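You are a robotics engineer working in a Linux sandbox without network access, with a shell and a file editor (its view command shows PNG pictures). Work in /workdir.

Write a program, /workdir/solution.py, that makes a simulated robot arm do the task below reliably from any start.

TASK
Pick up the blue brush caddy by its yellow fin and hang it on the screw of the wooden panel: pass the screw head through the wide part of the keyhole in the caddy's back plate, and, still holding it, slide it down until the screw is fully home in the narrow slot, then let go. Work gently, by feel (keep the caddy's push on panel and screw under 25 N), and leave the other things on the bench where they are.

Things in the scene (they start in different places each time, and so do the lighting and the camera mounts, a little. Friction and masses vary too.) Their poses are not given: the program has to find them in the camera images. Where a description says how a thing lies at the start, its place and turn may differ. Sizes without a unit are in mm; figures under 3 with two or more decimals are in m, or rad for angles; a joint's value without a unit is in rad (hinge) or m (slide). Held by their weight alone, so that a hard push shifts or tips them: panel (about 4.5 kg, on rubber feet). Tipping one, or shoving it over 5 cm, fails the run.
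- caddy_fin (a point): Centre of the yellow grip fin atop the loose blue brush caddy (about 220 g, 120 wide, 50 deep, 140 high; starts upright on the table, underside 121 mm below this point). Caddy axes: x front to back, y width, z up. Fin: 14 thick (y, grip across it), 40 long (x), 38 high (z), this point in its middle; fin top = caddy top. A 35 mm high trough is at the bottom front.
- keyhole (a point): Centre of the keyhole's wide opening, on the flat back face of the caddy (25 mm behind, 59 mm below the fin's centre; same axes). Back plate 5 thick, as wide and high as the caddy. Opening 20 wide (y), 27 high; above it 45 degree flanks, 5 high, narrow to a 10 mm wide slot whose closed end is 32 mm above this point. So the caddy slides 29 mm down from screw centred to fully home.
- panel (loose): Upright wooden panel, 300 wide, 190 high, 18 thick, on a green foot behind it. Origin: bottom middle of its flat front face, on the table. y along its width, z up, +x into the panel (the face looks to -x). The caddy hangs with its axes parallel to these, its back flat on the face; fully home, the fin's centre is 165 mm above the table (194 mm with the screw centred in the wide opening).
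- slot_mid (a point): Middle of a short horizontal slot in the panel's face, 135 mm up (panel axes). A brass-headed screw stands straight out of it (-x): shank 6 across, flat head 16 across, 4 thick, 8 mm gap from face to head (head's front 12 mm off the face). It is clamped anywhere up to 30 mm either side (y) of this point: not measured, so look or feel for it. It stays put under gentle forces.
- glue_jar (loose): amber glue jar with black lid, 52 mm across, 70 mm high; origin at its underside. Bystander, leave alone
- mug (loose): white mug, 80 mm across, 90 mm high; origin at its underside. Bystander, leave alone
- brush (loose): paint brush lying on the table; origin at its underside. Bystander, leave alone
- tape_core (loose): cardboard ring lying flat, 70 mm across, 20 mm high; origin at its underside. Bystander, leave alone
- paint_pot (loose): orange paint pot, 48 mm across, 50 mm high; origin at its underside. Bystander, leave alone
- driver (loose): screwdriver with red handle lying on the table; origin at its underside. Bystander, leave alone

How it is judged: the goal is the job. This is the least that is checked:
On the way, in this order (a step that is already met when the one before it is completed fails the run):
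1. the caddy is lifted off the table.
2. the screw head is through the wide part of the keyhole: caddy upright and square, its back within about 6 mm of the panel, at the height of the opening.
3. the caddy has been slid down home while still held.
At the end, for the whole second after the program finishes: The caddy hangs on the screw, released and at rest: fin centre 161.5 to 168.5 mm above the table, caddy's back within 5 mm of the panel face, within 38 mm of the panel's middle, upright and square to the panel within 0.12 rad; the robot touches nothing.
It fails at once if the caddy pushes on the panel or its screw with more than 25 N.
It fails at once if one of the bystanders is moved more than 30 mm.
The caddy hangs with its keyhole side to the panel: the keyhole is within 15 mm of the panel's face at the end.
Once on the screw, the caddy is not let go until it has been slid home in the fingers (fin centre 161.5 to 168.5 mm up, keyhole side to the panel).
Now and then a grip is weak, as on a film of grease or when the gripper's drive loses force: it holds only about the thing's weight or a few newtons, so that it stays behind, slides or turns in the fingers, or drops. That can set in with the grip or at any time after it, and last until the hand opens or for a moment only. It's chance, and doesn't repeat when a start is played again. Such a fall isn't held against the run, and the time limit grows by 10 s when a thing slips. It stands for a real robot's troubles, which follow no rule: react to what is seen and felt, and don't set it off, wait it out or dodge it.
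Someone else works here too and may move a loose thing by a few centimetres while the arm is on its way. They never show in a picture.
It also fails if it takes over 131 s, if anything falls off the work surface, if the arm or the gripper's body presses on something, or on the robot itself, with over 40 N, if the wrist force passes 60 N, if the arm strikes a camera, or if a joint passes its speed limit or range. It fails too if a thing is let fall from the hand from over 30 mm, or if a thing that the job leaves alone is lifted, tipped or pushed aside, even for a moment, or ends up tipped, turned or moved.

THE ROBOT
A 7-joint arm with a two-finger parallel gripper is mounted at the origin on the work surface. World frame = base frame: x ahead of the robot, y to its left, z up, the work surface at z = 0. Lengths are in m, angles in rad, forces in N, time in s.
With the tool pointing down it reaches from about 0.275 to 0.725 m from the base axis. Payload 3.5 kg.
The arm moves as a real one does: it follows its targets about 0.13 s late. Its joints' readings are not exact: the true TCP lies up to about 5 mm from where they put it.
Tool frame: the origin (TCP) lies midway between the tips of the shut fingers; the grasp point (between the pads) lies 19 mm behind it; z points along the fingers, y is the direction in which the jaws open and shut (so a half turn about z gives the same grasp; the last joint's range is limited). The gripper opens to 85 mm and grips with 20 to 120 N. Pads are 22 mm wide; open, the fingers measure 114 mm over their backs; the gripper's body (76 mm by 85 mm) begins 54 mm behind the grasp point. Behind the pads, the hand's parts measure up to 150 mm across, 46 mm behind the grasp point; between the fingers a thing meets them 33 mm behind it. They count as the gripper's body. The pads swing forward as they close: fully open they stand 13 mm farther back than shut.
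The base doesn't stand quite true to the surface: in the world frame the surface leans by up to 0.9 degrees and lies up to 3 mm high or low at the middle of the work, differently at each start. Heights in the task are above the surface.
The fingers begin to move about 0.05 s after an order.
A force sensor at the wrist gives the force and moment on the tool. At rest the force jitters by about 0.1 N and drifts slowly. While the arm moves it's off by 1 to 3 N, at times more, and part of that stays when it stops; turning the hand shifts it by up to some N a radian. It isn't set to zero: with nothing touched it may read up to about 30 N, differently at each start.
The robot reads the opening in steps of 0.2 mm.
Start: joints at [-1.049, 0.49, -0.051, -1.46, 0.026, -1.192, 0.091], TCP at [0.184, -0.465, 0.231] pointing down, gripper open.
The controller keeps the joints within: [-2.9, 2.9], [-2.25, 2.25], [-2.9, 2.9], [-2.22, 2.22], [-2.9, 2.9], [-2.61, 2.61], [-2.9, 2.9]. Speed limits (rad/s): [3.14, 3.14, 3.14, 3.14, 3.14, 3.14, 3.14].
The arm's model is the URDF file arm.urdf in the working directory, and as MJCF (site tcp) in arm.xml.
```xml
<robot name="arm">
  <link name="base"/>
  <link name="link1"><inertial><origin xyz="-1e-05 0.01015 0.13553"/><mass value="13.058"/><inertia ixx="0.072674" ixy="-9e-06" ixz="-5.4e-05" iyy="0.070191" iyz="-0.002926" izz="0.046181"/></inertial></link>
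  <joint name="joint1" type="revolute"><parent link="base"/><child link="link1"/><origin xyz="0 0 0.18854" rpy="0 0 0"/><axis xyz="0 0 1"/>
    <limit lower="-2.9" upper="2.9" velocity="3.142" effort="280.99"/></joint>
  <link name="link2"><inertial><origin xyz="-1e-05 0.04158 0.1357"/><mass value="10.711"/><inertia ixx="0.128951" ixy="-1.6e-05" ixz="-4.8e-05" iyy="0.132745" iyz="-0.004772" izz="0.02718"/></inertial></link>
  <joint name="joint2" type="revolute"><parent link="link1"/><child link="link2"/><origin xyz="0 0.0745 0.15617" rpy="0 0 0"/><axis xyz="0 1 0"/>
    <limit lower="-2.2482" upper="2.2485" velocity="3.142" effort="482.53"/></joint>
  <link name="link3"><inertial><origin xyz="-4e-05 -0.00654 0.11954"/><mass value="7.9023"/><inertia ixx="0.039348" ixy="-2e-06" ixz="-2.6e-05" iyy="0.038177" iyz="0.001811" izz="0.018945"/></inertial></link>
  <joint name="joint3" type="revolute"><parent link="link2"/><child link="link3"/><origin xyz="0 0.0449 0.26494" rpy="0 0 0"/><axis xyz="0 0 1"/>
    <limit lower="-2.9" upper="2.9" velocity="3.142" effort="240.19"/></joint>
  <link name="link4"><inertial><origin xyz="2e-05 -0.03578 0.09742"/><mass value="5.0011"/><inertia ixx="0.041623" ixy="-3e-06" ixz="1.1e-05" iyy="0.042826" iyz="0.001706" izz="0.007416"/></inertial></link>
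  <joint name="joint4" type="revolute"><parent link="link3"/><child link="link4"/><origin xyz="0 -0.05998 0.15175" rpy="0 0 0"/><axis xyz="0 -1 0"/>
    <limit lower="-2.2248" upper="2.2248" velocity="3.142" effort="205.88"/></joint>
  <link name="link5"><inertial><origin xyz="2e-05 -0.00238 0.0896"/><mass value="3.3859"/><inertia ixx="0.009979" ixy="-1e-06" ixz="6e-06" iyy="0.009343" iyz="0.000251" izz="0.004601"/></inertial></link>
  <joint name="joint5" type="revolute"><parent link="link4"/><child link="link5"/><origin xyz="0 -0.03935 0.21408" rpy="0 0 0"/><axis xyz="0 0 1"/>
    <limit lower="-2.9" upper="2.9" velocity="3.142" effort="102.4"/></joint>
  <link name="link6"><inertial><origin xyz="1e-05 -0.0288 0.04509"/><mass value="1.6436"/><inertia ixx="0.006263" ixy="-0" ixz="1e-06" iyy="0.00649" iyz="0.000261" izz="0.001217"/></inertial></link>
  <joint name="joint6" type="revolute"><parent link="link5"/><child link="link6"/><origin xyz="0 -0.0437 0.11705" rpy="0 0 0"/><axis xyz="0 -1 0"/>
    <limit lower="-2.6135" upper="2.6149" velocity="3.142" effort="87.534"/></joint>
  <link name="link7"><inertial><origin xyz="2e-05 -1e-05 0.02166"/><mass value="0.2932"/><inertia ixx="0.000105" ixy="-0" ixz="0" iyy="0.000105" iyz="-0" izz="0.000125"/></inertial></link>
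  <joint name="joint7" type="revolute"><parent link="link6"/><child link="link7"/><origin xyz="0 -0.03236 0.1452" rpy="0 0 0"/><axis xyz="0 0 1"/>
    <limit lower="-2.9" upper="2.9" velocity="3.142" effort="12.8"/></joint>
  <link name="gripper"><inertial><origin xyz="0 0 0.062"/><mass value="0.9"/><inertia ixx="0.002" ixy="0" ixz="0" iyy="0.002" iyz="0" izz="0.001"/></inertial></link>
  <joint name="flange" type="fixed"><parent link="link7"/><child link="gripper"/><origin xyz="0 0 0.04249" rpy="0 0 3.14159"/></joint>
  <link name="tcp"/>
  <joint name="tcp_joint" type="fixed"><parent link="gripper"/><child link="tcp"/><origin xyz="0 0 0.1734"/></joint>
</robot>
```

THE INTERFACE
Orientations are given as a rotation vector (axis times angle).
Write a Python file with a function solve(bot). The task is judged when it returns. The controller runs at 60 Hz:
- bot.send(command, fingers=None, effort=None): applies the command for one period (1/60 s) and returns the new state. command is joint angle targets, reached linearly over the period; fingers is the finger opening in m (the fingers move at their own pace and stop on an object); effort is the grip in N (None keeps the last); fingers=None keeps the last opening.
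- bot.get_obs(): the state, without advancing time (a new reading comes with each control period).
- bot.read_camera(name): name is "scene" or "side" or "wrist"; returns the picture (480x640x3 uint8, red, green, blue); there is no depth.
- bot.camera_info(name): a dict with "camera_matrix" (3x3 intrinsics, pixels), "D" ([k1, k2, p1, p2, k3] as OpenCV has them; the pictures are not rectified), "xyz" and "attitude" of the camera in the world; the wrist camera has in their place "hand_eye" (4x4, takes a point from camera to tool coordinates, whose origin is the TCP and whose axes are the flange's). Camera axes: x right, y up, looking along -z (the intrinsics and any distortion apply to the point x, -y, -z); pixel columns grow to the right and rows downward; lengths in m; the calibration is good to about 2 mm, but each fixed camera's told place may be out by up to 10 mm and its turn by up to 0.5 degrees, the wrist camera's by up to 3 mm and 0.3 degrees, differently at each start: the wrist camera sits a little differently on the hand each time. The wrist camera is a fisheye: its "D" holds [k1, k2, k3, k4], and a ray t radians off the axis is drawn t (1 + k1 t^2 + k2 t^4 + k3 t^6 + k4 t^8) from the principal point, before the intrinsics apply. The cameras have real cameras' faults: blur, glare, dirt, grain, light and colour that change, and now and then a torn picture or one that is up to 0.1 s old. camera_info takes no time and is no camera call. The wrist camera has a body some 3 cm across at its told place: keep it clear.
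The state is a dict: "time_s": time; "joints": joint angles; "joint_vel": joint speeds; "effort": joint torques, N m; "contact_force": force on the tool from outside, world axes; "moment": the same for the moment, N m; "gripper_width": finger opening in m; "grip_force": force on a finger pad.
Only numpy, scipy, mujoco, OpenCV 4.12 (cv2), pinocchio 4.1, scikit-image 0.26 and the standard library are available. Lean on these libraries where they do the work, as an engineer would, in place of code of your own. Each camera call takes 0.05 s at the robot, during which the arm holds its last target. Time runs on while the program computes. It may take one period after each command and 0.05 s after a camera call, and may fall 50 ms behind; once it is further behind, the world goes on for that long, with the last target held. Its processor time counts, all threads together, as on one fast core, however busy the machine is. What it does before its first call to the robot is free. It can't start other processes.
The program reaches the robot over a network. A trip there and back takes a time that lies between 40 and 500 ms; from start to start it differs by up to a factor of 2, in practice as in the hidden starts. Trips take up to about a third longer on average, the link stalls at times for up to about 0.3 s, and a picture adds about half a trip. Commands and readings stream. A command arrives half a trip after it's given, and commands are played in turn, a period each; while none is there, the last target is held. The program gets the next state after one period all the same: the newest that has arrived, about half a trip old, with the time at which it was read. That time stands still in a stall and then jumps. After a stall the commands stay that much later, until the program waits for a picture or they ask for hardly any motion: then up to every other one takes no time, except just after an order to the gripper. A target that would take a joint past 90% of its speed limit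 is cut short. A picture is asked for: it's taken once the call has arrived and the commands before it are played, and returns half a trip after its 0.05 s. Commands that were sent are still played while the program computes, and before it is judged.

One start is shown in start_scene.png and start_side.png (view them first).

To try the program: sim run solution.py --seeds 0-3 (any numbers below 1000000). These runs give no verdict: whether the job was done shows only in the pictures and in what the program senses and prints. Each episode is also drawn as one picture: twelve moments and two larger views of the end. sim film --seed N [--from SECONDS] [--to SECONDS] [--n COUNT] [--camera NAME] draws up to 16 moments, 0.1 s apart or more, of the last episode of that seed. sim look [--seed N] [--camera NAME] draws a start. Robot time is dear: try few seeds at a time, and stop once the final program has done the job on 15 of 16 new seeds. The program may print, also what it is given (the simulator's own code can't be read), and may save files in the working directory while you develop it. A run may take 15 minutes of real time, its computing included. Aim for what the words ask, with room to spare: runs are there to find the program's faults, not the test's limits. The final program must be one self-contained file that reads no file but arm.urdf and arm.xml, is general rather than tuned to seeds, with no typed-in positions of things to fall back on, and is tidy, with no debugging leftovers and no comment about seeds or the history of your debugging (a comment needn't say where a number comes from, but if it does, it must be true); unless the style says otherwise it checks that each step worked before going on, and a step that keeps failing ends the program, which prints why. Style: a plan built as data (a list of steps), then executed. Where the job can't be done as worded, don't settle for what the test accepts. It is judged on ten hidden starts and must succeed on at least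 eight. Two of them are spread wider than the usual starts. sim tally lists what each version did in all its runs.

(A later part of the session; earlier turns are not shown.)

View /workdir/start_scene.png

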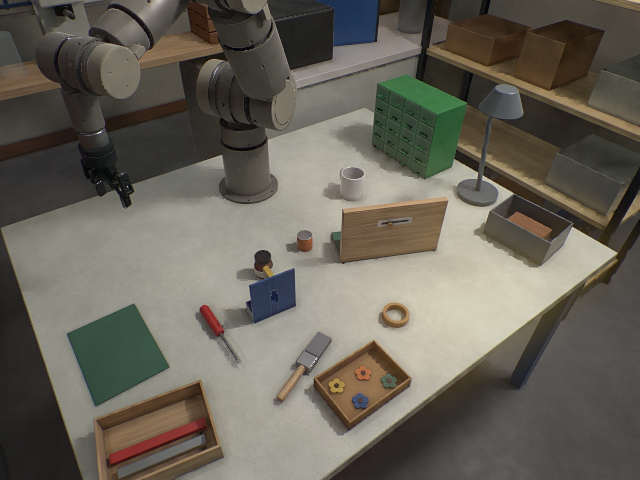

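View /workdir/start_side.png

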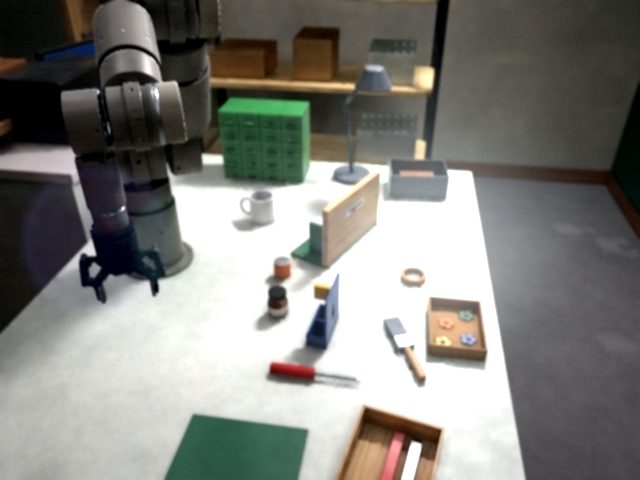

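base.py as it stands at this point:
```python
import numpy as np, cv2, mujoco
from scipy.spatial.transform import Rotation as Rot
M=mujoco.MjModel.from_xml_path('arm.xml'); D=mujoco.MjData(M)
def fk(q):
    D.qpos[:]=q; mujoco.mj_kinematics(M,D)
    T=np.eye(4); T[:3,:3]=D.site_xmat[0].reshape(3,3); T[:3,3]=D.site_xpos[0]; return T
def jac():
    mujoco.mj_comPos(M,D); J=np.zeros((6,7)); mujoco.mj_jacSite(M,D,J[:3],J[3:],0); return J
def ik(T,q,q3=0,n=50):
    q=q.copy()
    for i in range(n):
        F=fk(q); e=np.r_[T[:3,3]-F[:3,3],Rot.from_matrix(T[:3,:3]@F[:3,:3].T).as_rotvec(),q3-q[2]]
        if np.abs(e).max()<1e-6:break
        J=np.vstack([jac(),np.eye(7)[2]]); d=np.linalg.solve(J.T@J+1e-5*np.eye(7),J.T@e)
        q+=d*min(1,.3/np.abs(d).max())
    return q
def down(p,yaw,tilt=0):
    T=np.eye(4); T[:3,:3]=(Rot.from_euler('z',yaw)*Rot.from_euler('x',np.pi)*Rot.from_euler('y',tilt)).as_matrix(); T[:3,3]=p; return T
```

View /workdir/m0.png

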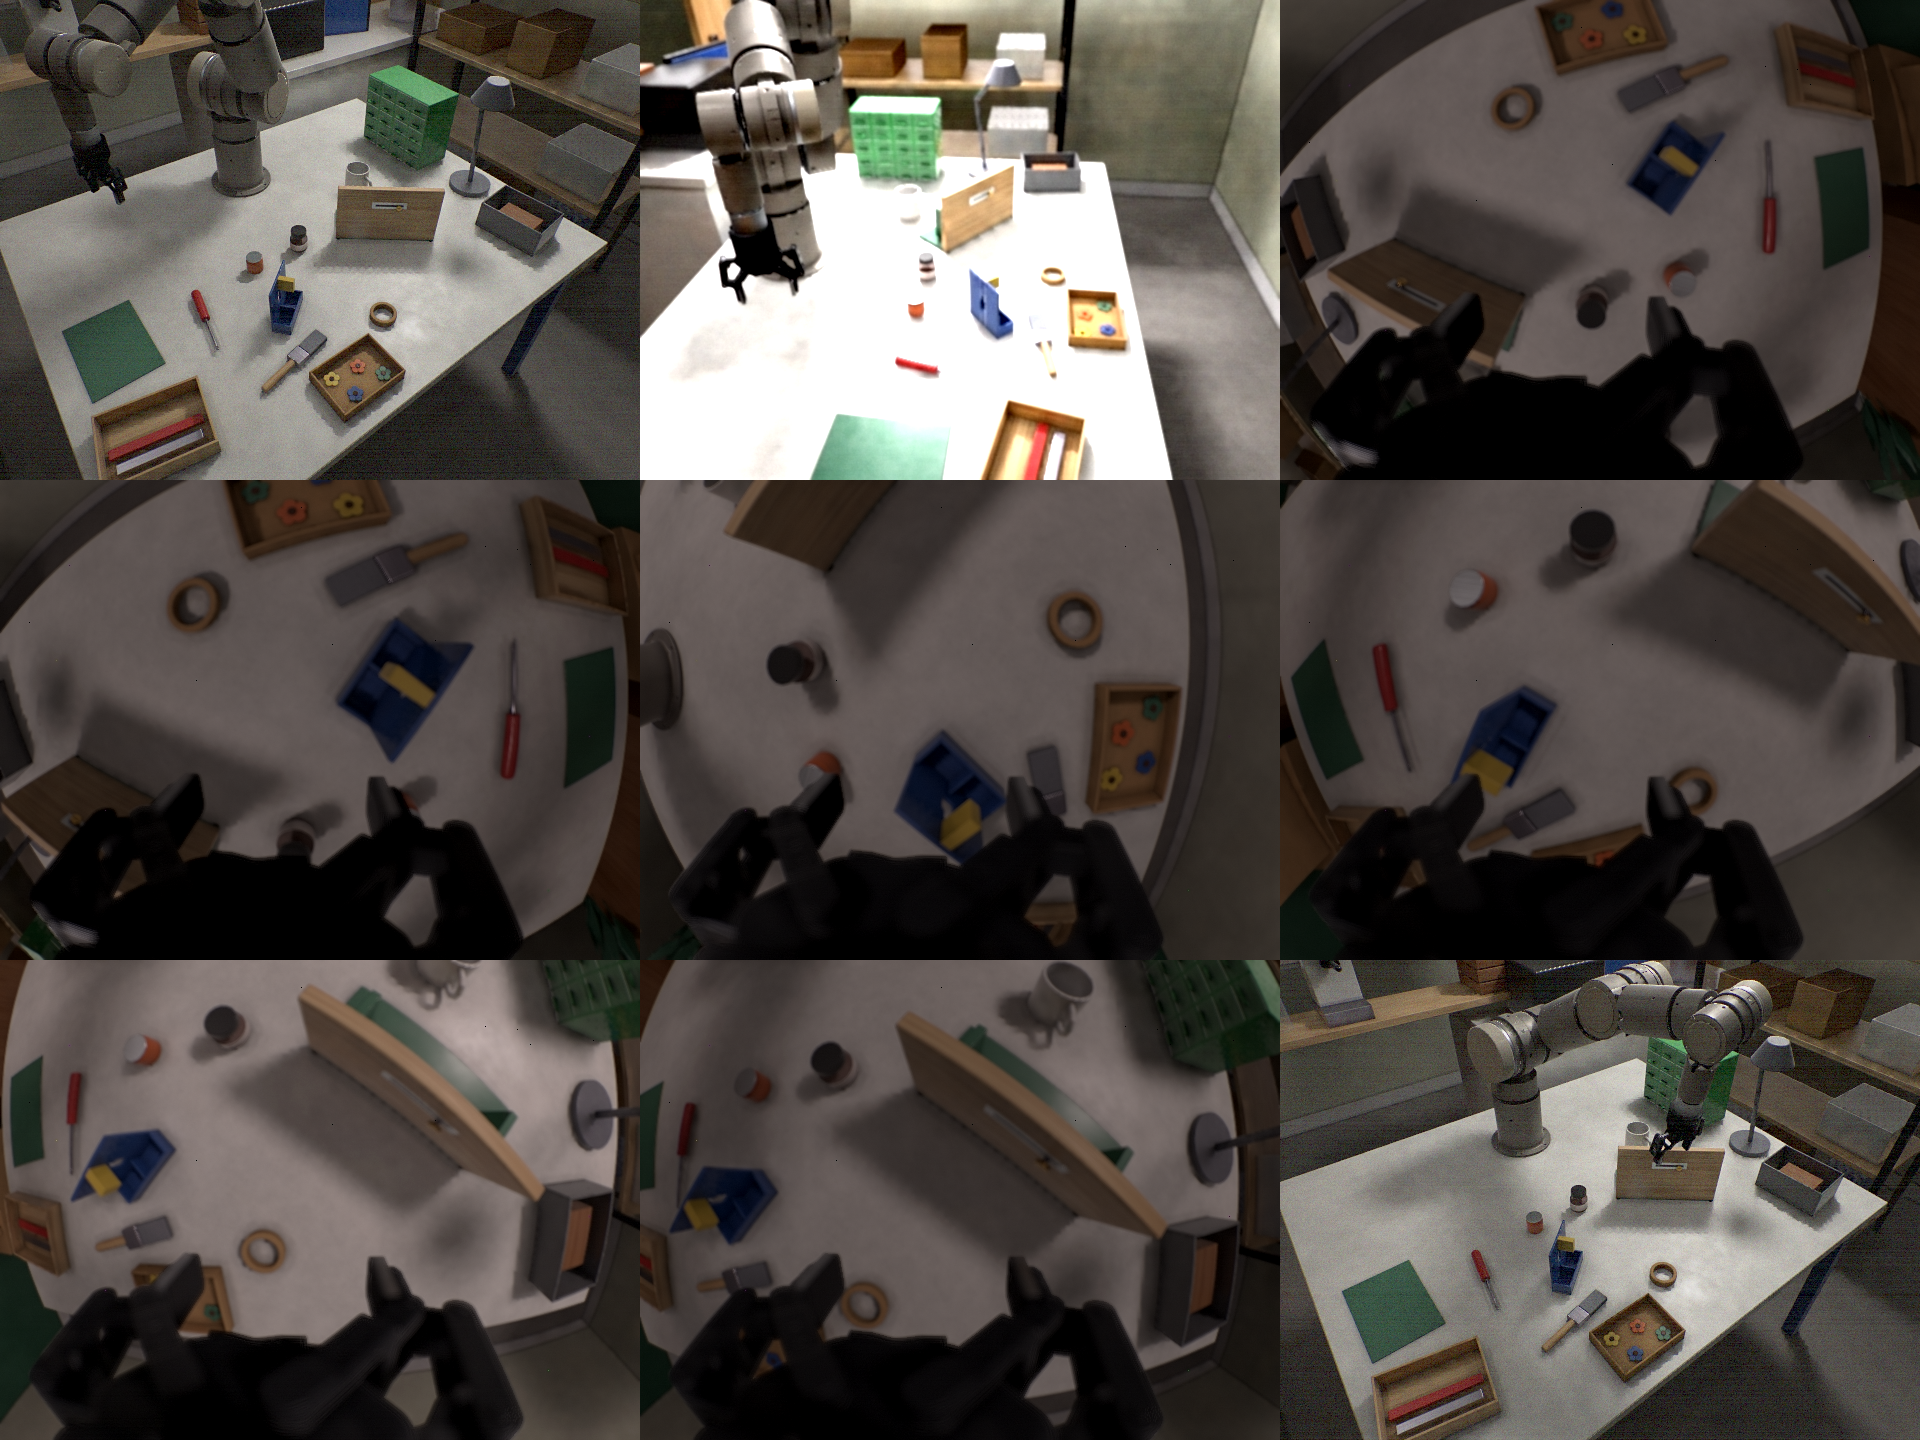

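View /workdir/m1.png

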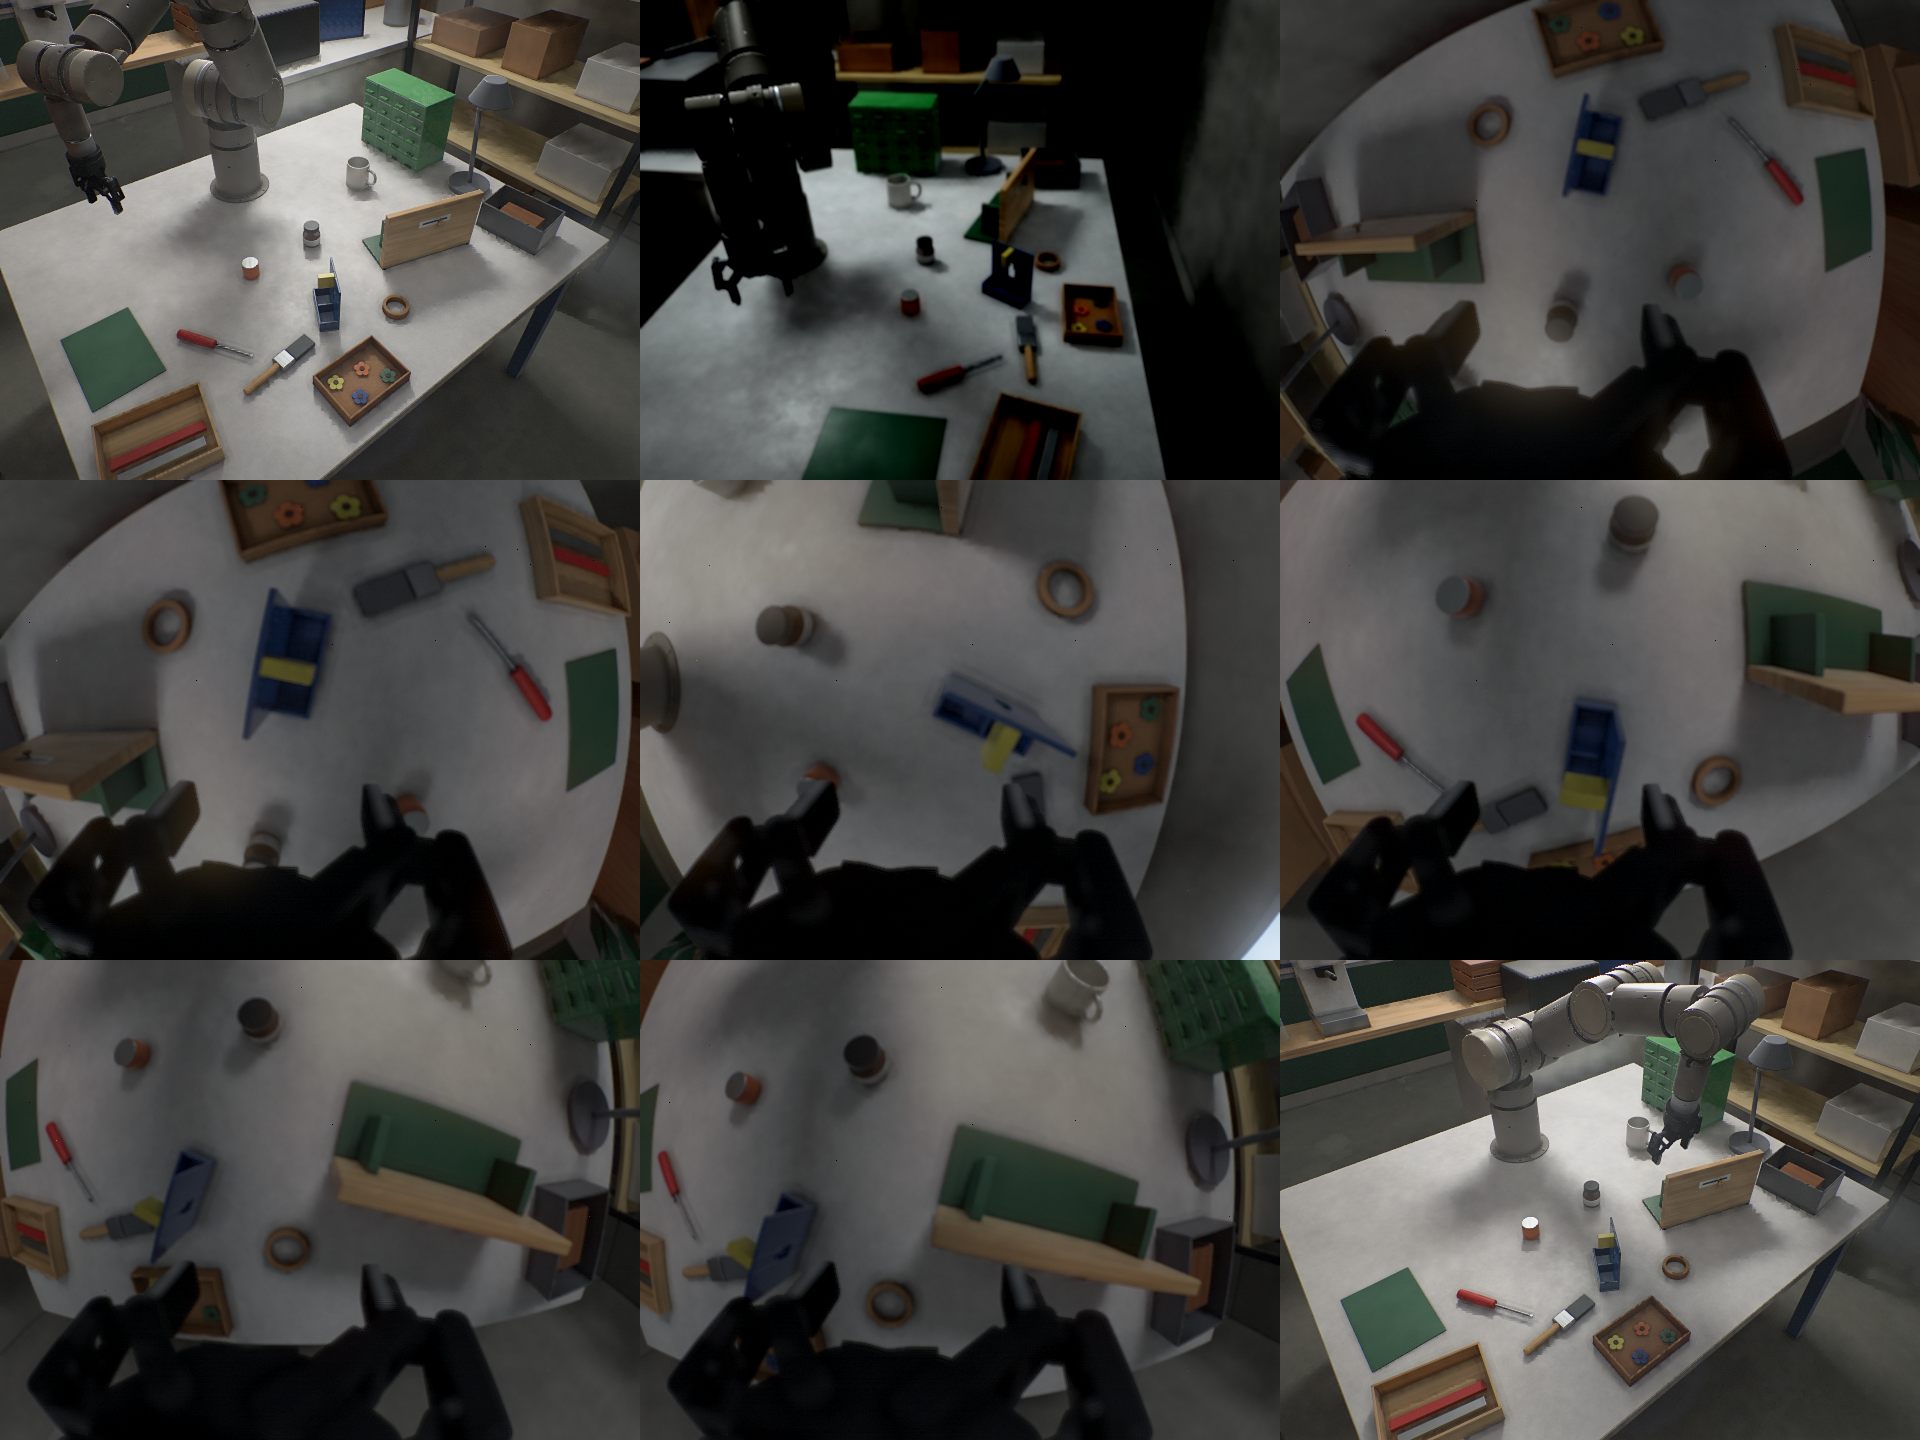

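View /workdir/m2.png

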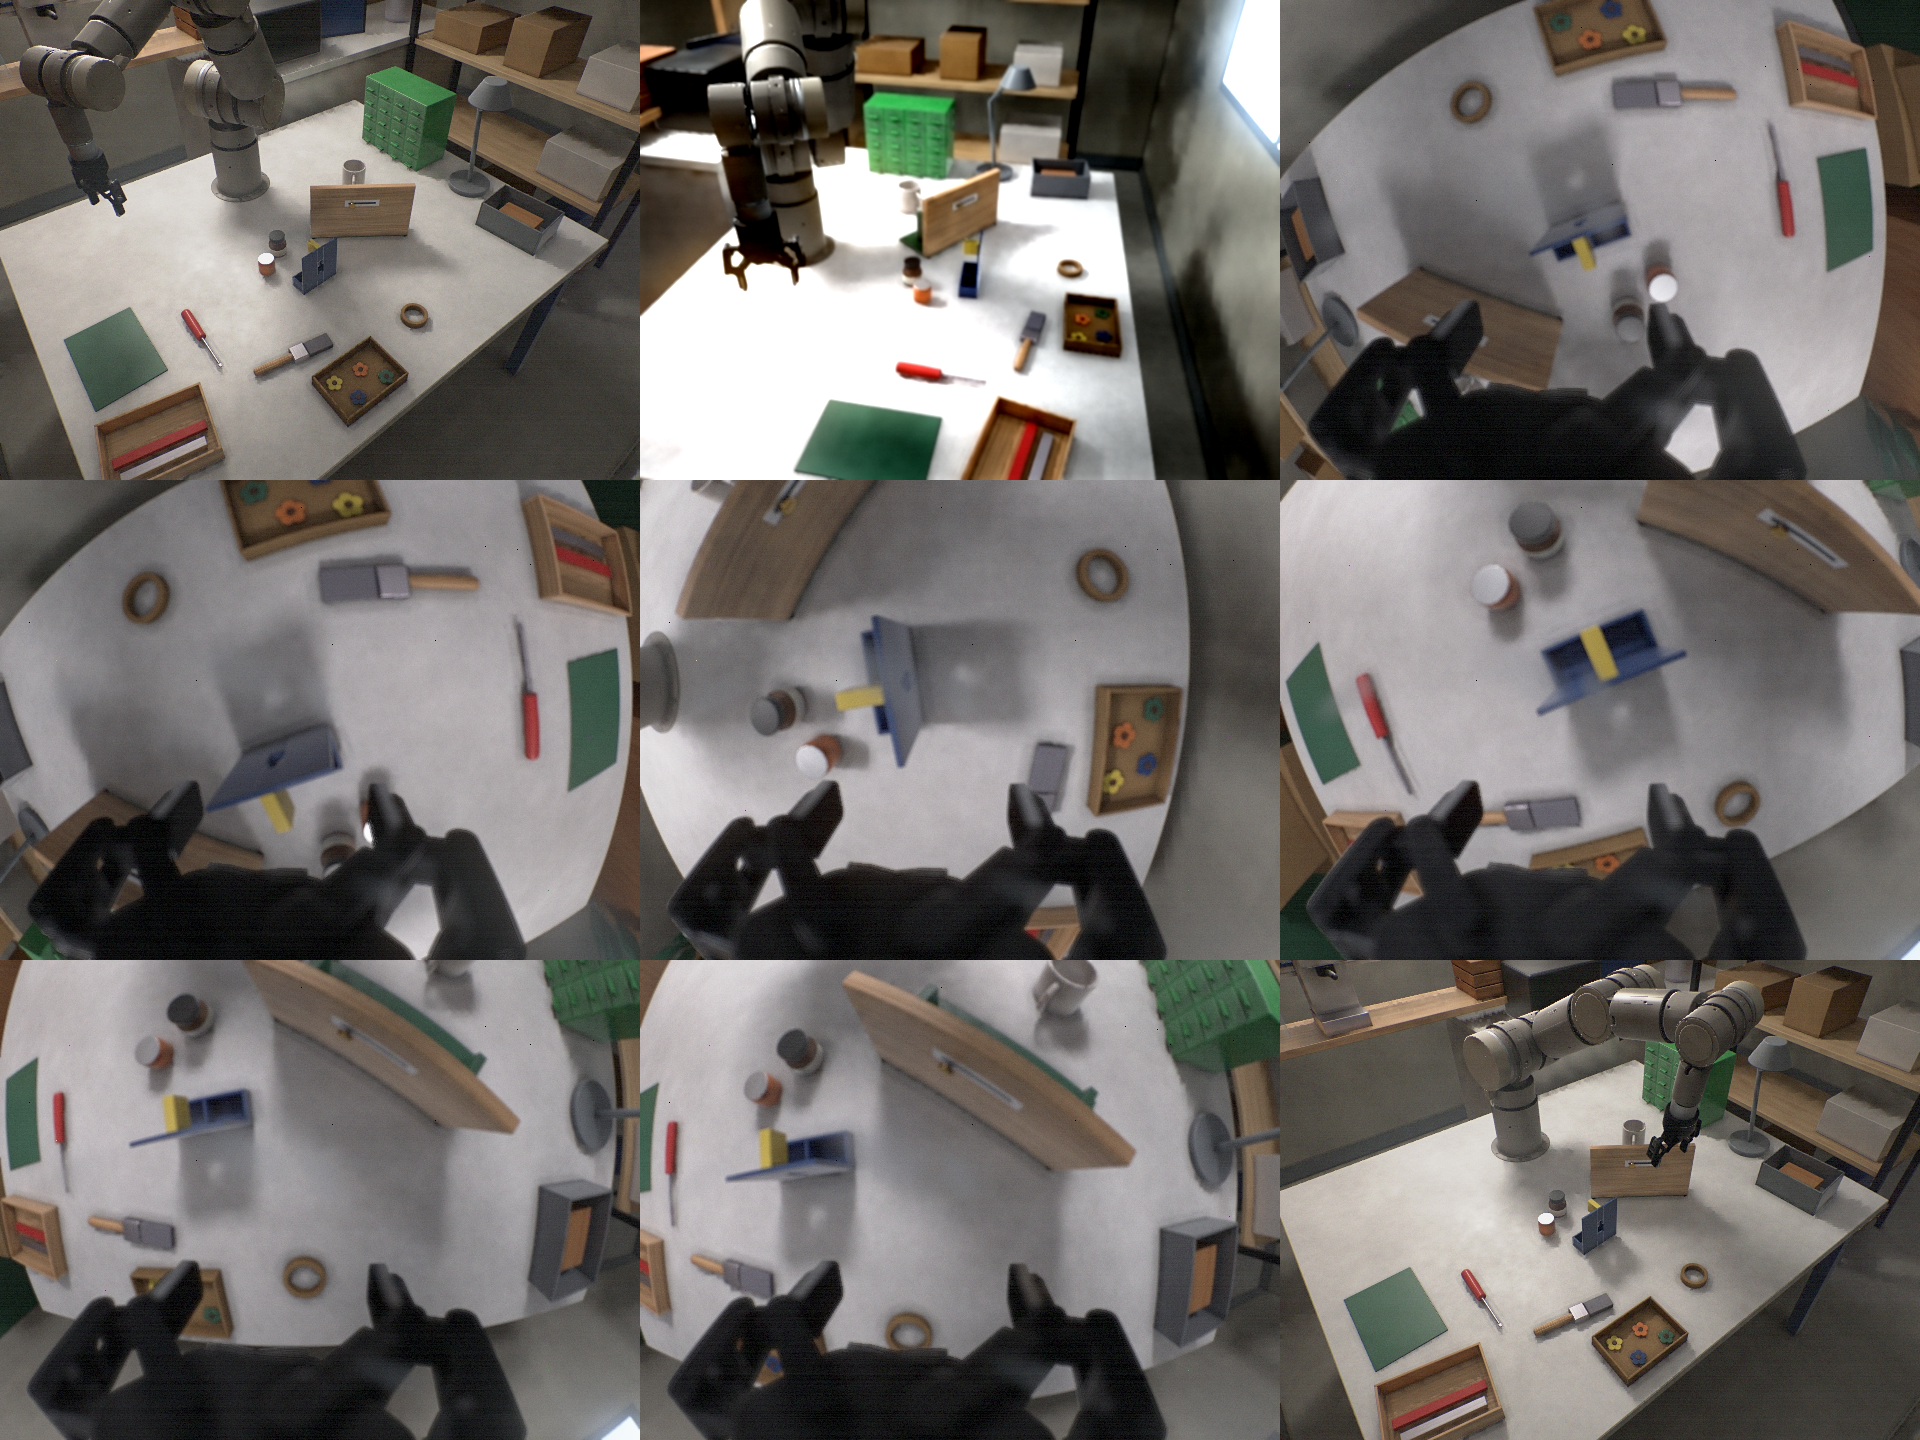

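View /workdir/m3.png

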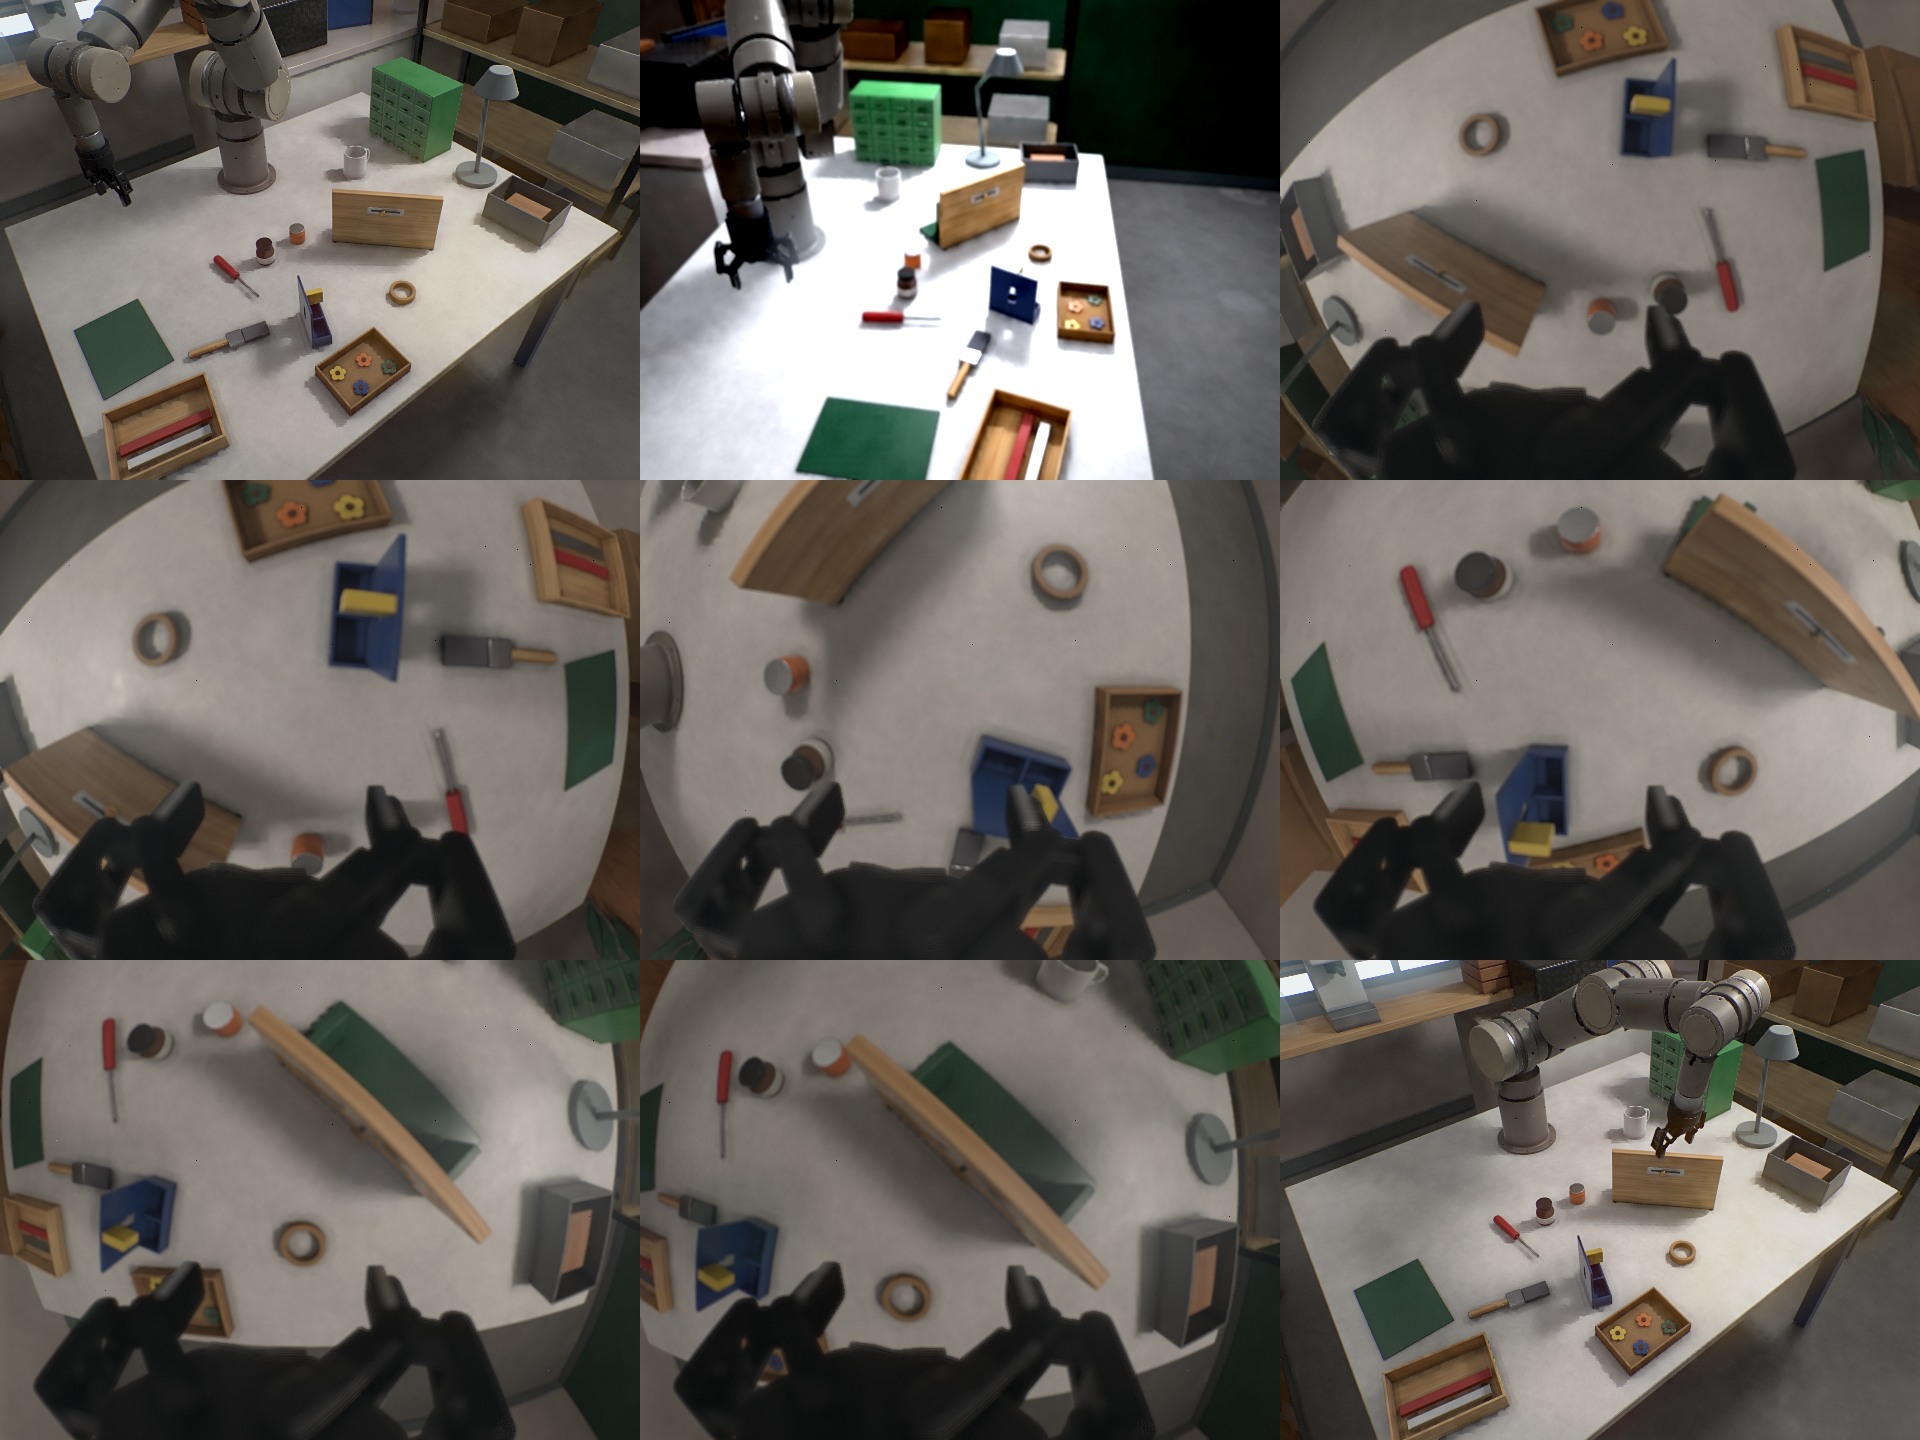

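```bash
cd /workdir; python - <<'E'
import pickle,glob,cv2,numpy as np
R=[pickle.load(open(f,'rb'))[0] for f in sorted(glob.glob('d/p1_*.pkl'))]
def crop(k,i,u,v,r=60):
    im=R[k][i]['im'][:,:,::-1]; c=cv2.getRectSubPix(np.ascontiguousarray(im),(2*r,2*r),(u,v)); c=np.clip(c*(230/np.percentile(c,99)),0,255).astype('u1')
    return cv2.resize(c,(480,480),interpolation=cv2.INTER_CUBIC)
a=[crop(0,0,390,210),crop(1,0,430,225),crop(2,0,360,205),crop(3,0,385,215)]
b=[crop(0,5,570,120),crop(0,7,390,180),crop(2,5,520,60),crop(2,7,335,115)]
c=[crop(0,3,405,205,80),crop(1,3,290,185,80),crop(2,5,330,180,80),crop(3,4,380,300,80)]
cv2.imwrite('m.png',np.vstack([np.hstack(a),np.hstack(b),np.hstack(c)]))
E
```

View /workdir/m.png

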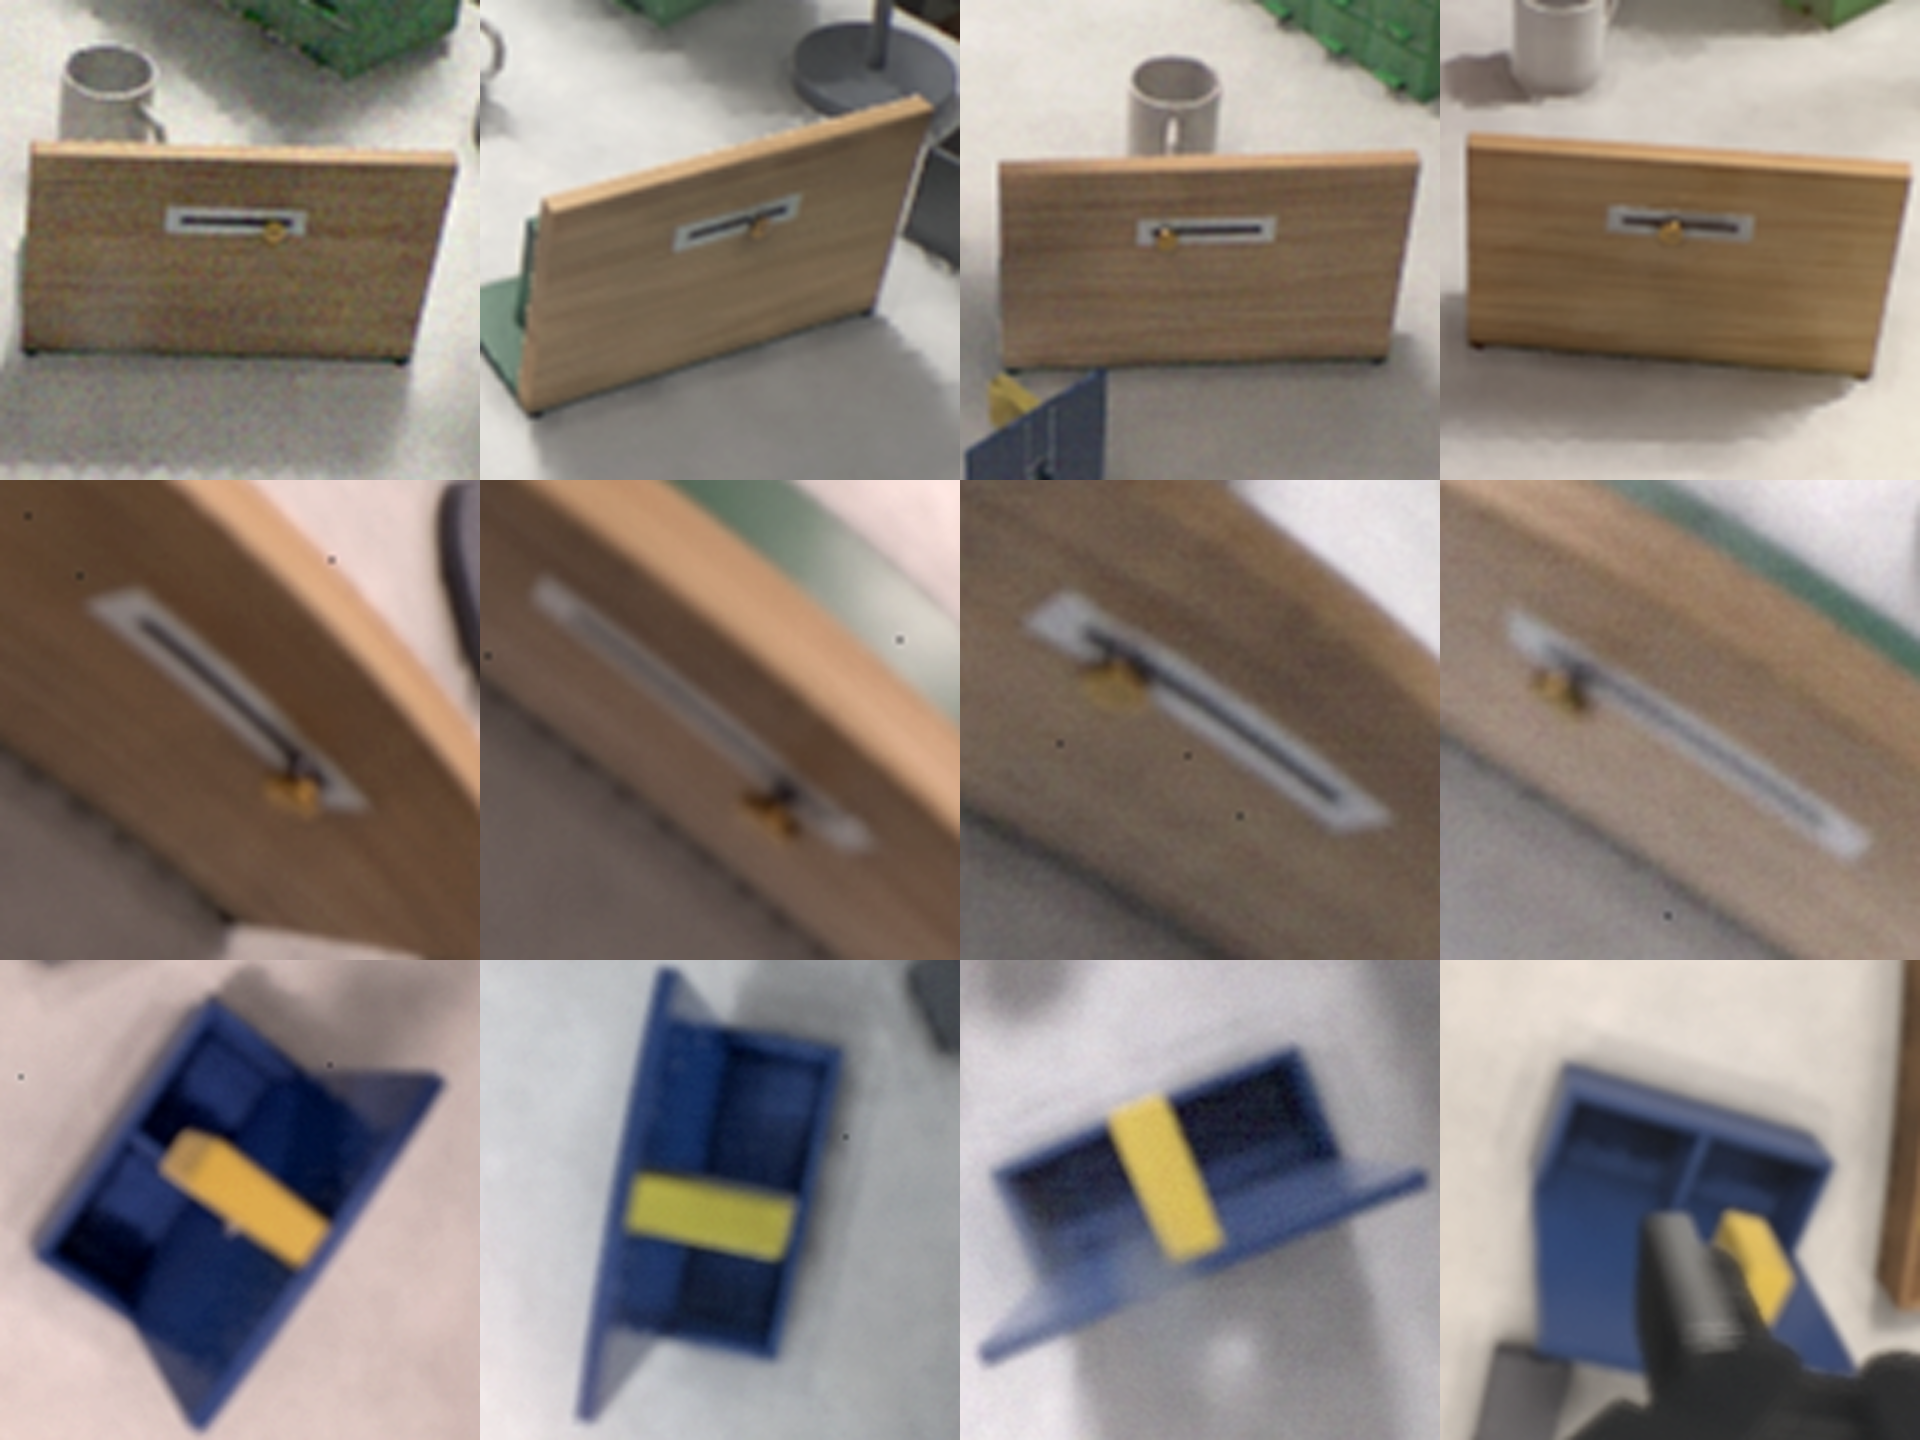

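```bash
cd /workdir; cat > plot.py <<'E'
import cv2,numpy as np
def plot(panels,fn,W=1600,H=260):
    out=[]
    for name,t,Y in panels:
        Y=np.asarray(Y).reshape(len(t),-1); t=np.asarray(t); im=np.full((H,W,3),255,'u1'); lo,hi=Y.min(),Y.max()+1e-9
        X=lambda t_:60+(t_-t[0])/(t[-1]-t[0])*(W-70)
        for v in np.linspace(lo,hi,6):
            y=int(H-20-(v-lo)/(hi-lo)*(H-40)); cv2.line(im,(60,y),(W,y),(220,)*3); cv2.putText(im,f'{v:.4g}',(0,y),0,.4,(0,0,0))
        for v in range(int(t[0])+1,int(t[-1])+1,max(1,int((t[-1]-t[0])/30))):
            cv2.line(im,(int(X(v)),0),(int(X(v)),H),(230,)*3); cv2.putText(im,str(v),(int(X(v)),H-4),0,.4,(0,0,0))
        for k in range(Y.shape[1]):
            cv2.polylines(im,[np.c_[X(t),H-20-(Y[:,k]-lo)/(hi-lo)*(H-40)].astype('i4')],False,[(0,0,255),(0,160,0),(255,0,0),(0,170,220),(200,0,200),(150,150,0),(0,0,0)][k%7])
        cv2.putText(im,name,(70,14),0,.5,(0,0,0)); out.append(im)
    cv2.imwrite(fn,np.vstack(out))
E
python - <<'E'
import pickle,glob
from base import *
from plot import plot
np.set_printoptions(precision=2,suppress=True)
P=[]
for f in sorted(glob.glob('d/p1_*.pkl'))[:2]:
    rec,log=pickle.load(open(f,'rb'))
    for r in rec[2:5]: print((r['q']-r['qc'])*1e3,(fk(r['q'])-fk(r['qc']))[:3,3]*1e3)
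    t=[o['time_s'] for q,o in log]; F=np.array([o['contact_force'] for q,o in log]); Mo=np.array([o['moment'] for q,o in log])
    P+=[('F',t,F-F[0]),('M',t,Mo-Mo[0]),('p',t,[fk(o['joints'])[:3,3] for q,o in log])]
plot(P,'m.png')
E
```

View /workdir/m.png

```text
[-1.1  -0.43  0.22  0.07 -0.24  0.    0.  ] [-0.02 -0.59  0.26]
[ 0.08  0.15 -0.2   0.16 -0.27 -0.05  0.01] [ 0.   -0.15  0.01]
[ 0.01  0.14 -0.2  -0.32  0.22 -0.   -0.03] [-0.19 -0.01 -0.18]
[-1.16 -0.1   0.21 -0.1  -0.36  0.05  0.  ] [-0.08 -0.67  0.03]
[-0.01 -0.4  -0.14  0.09  0.14 -0.05  0.01] [ 0.05 -0.03  0.27]
[-0.04  0.17 -0.15 -0.36  0.14 -0.01 -0.04] [-0.21 -0.04 -0.21]
```

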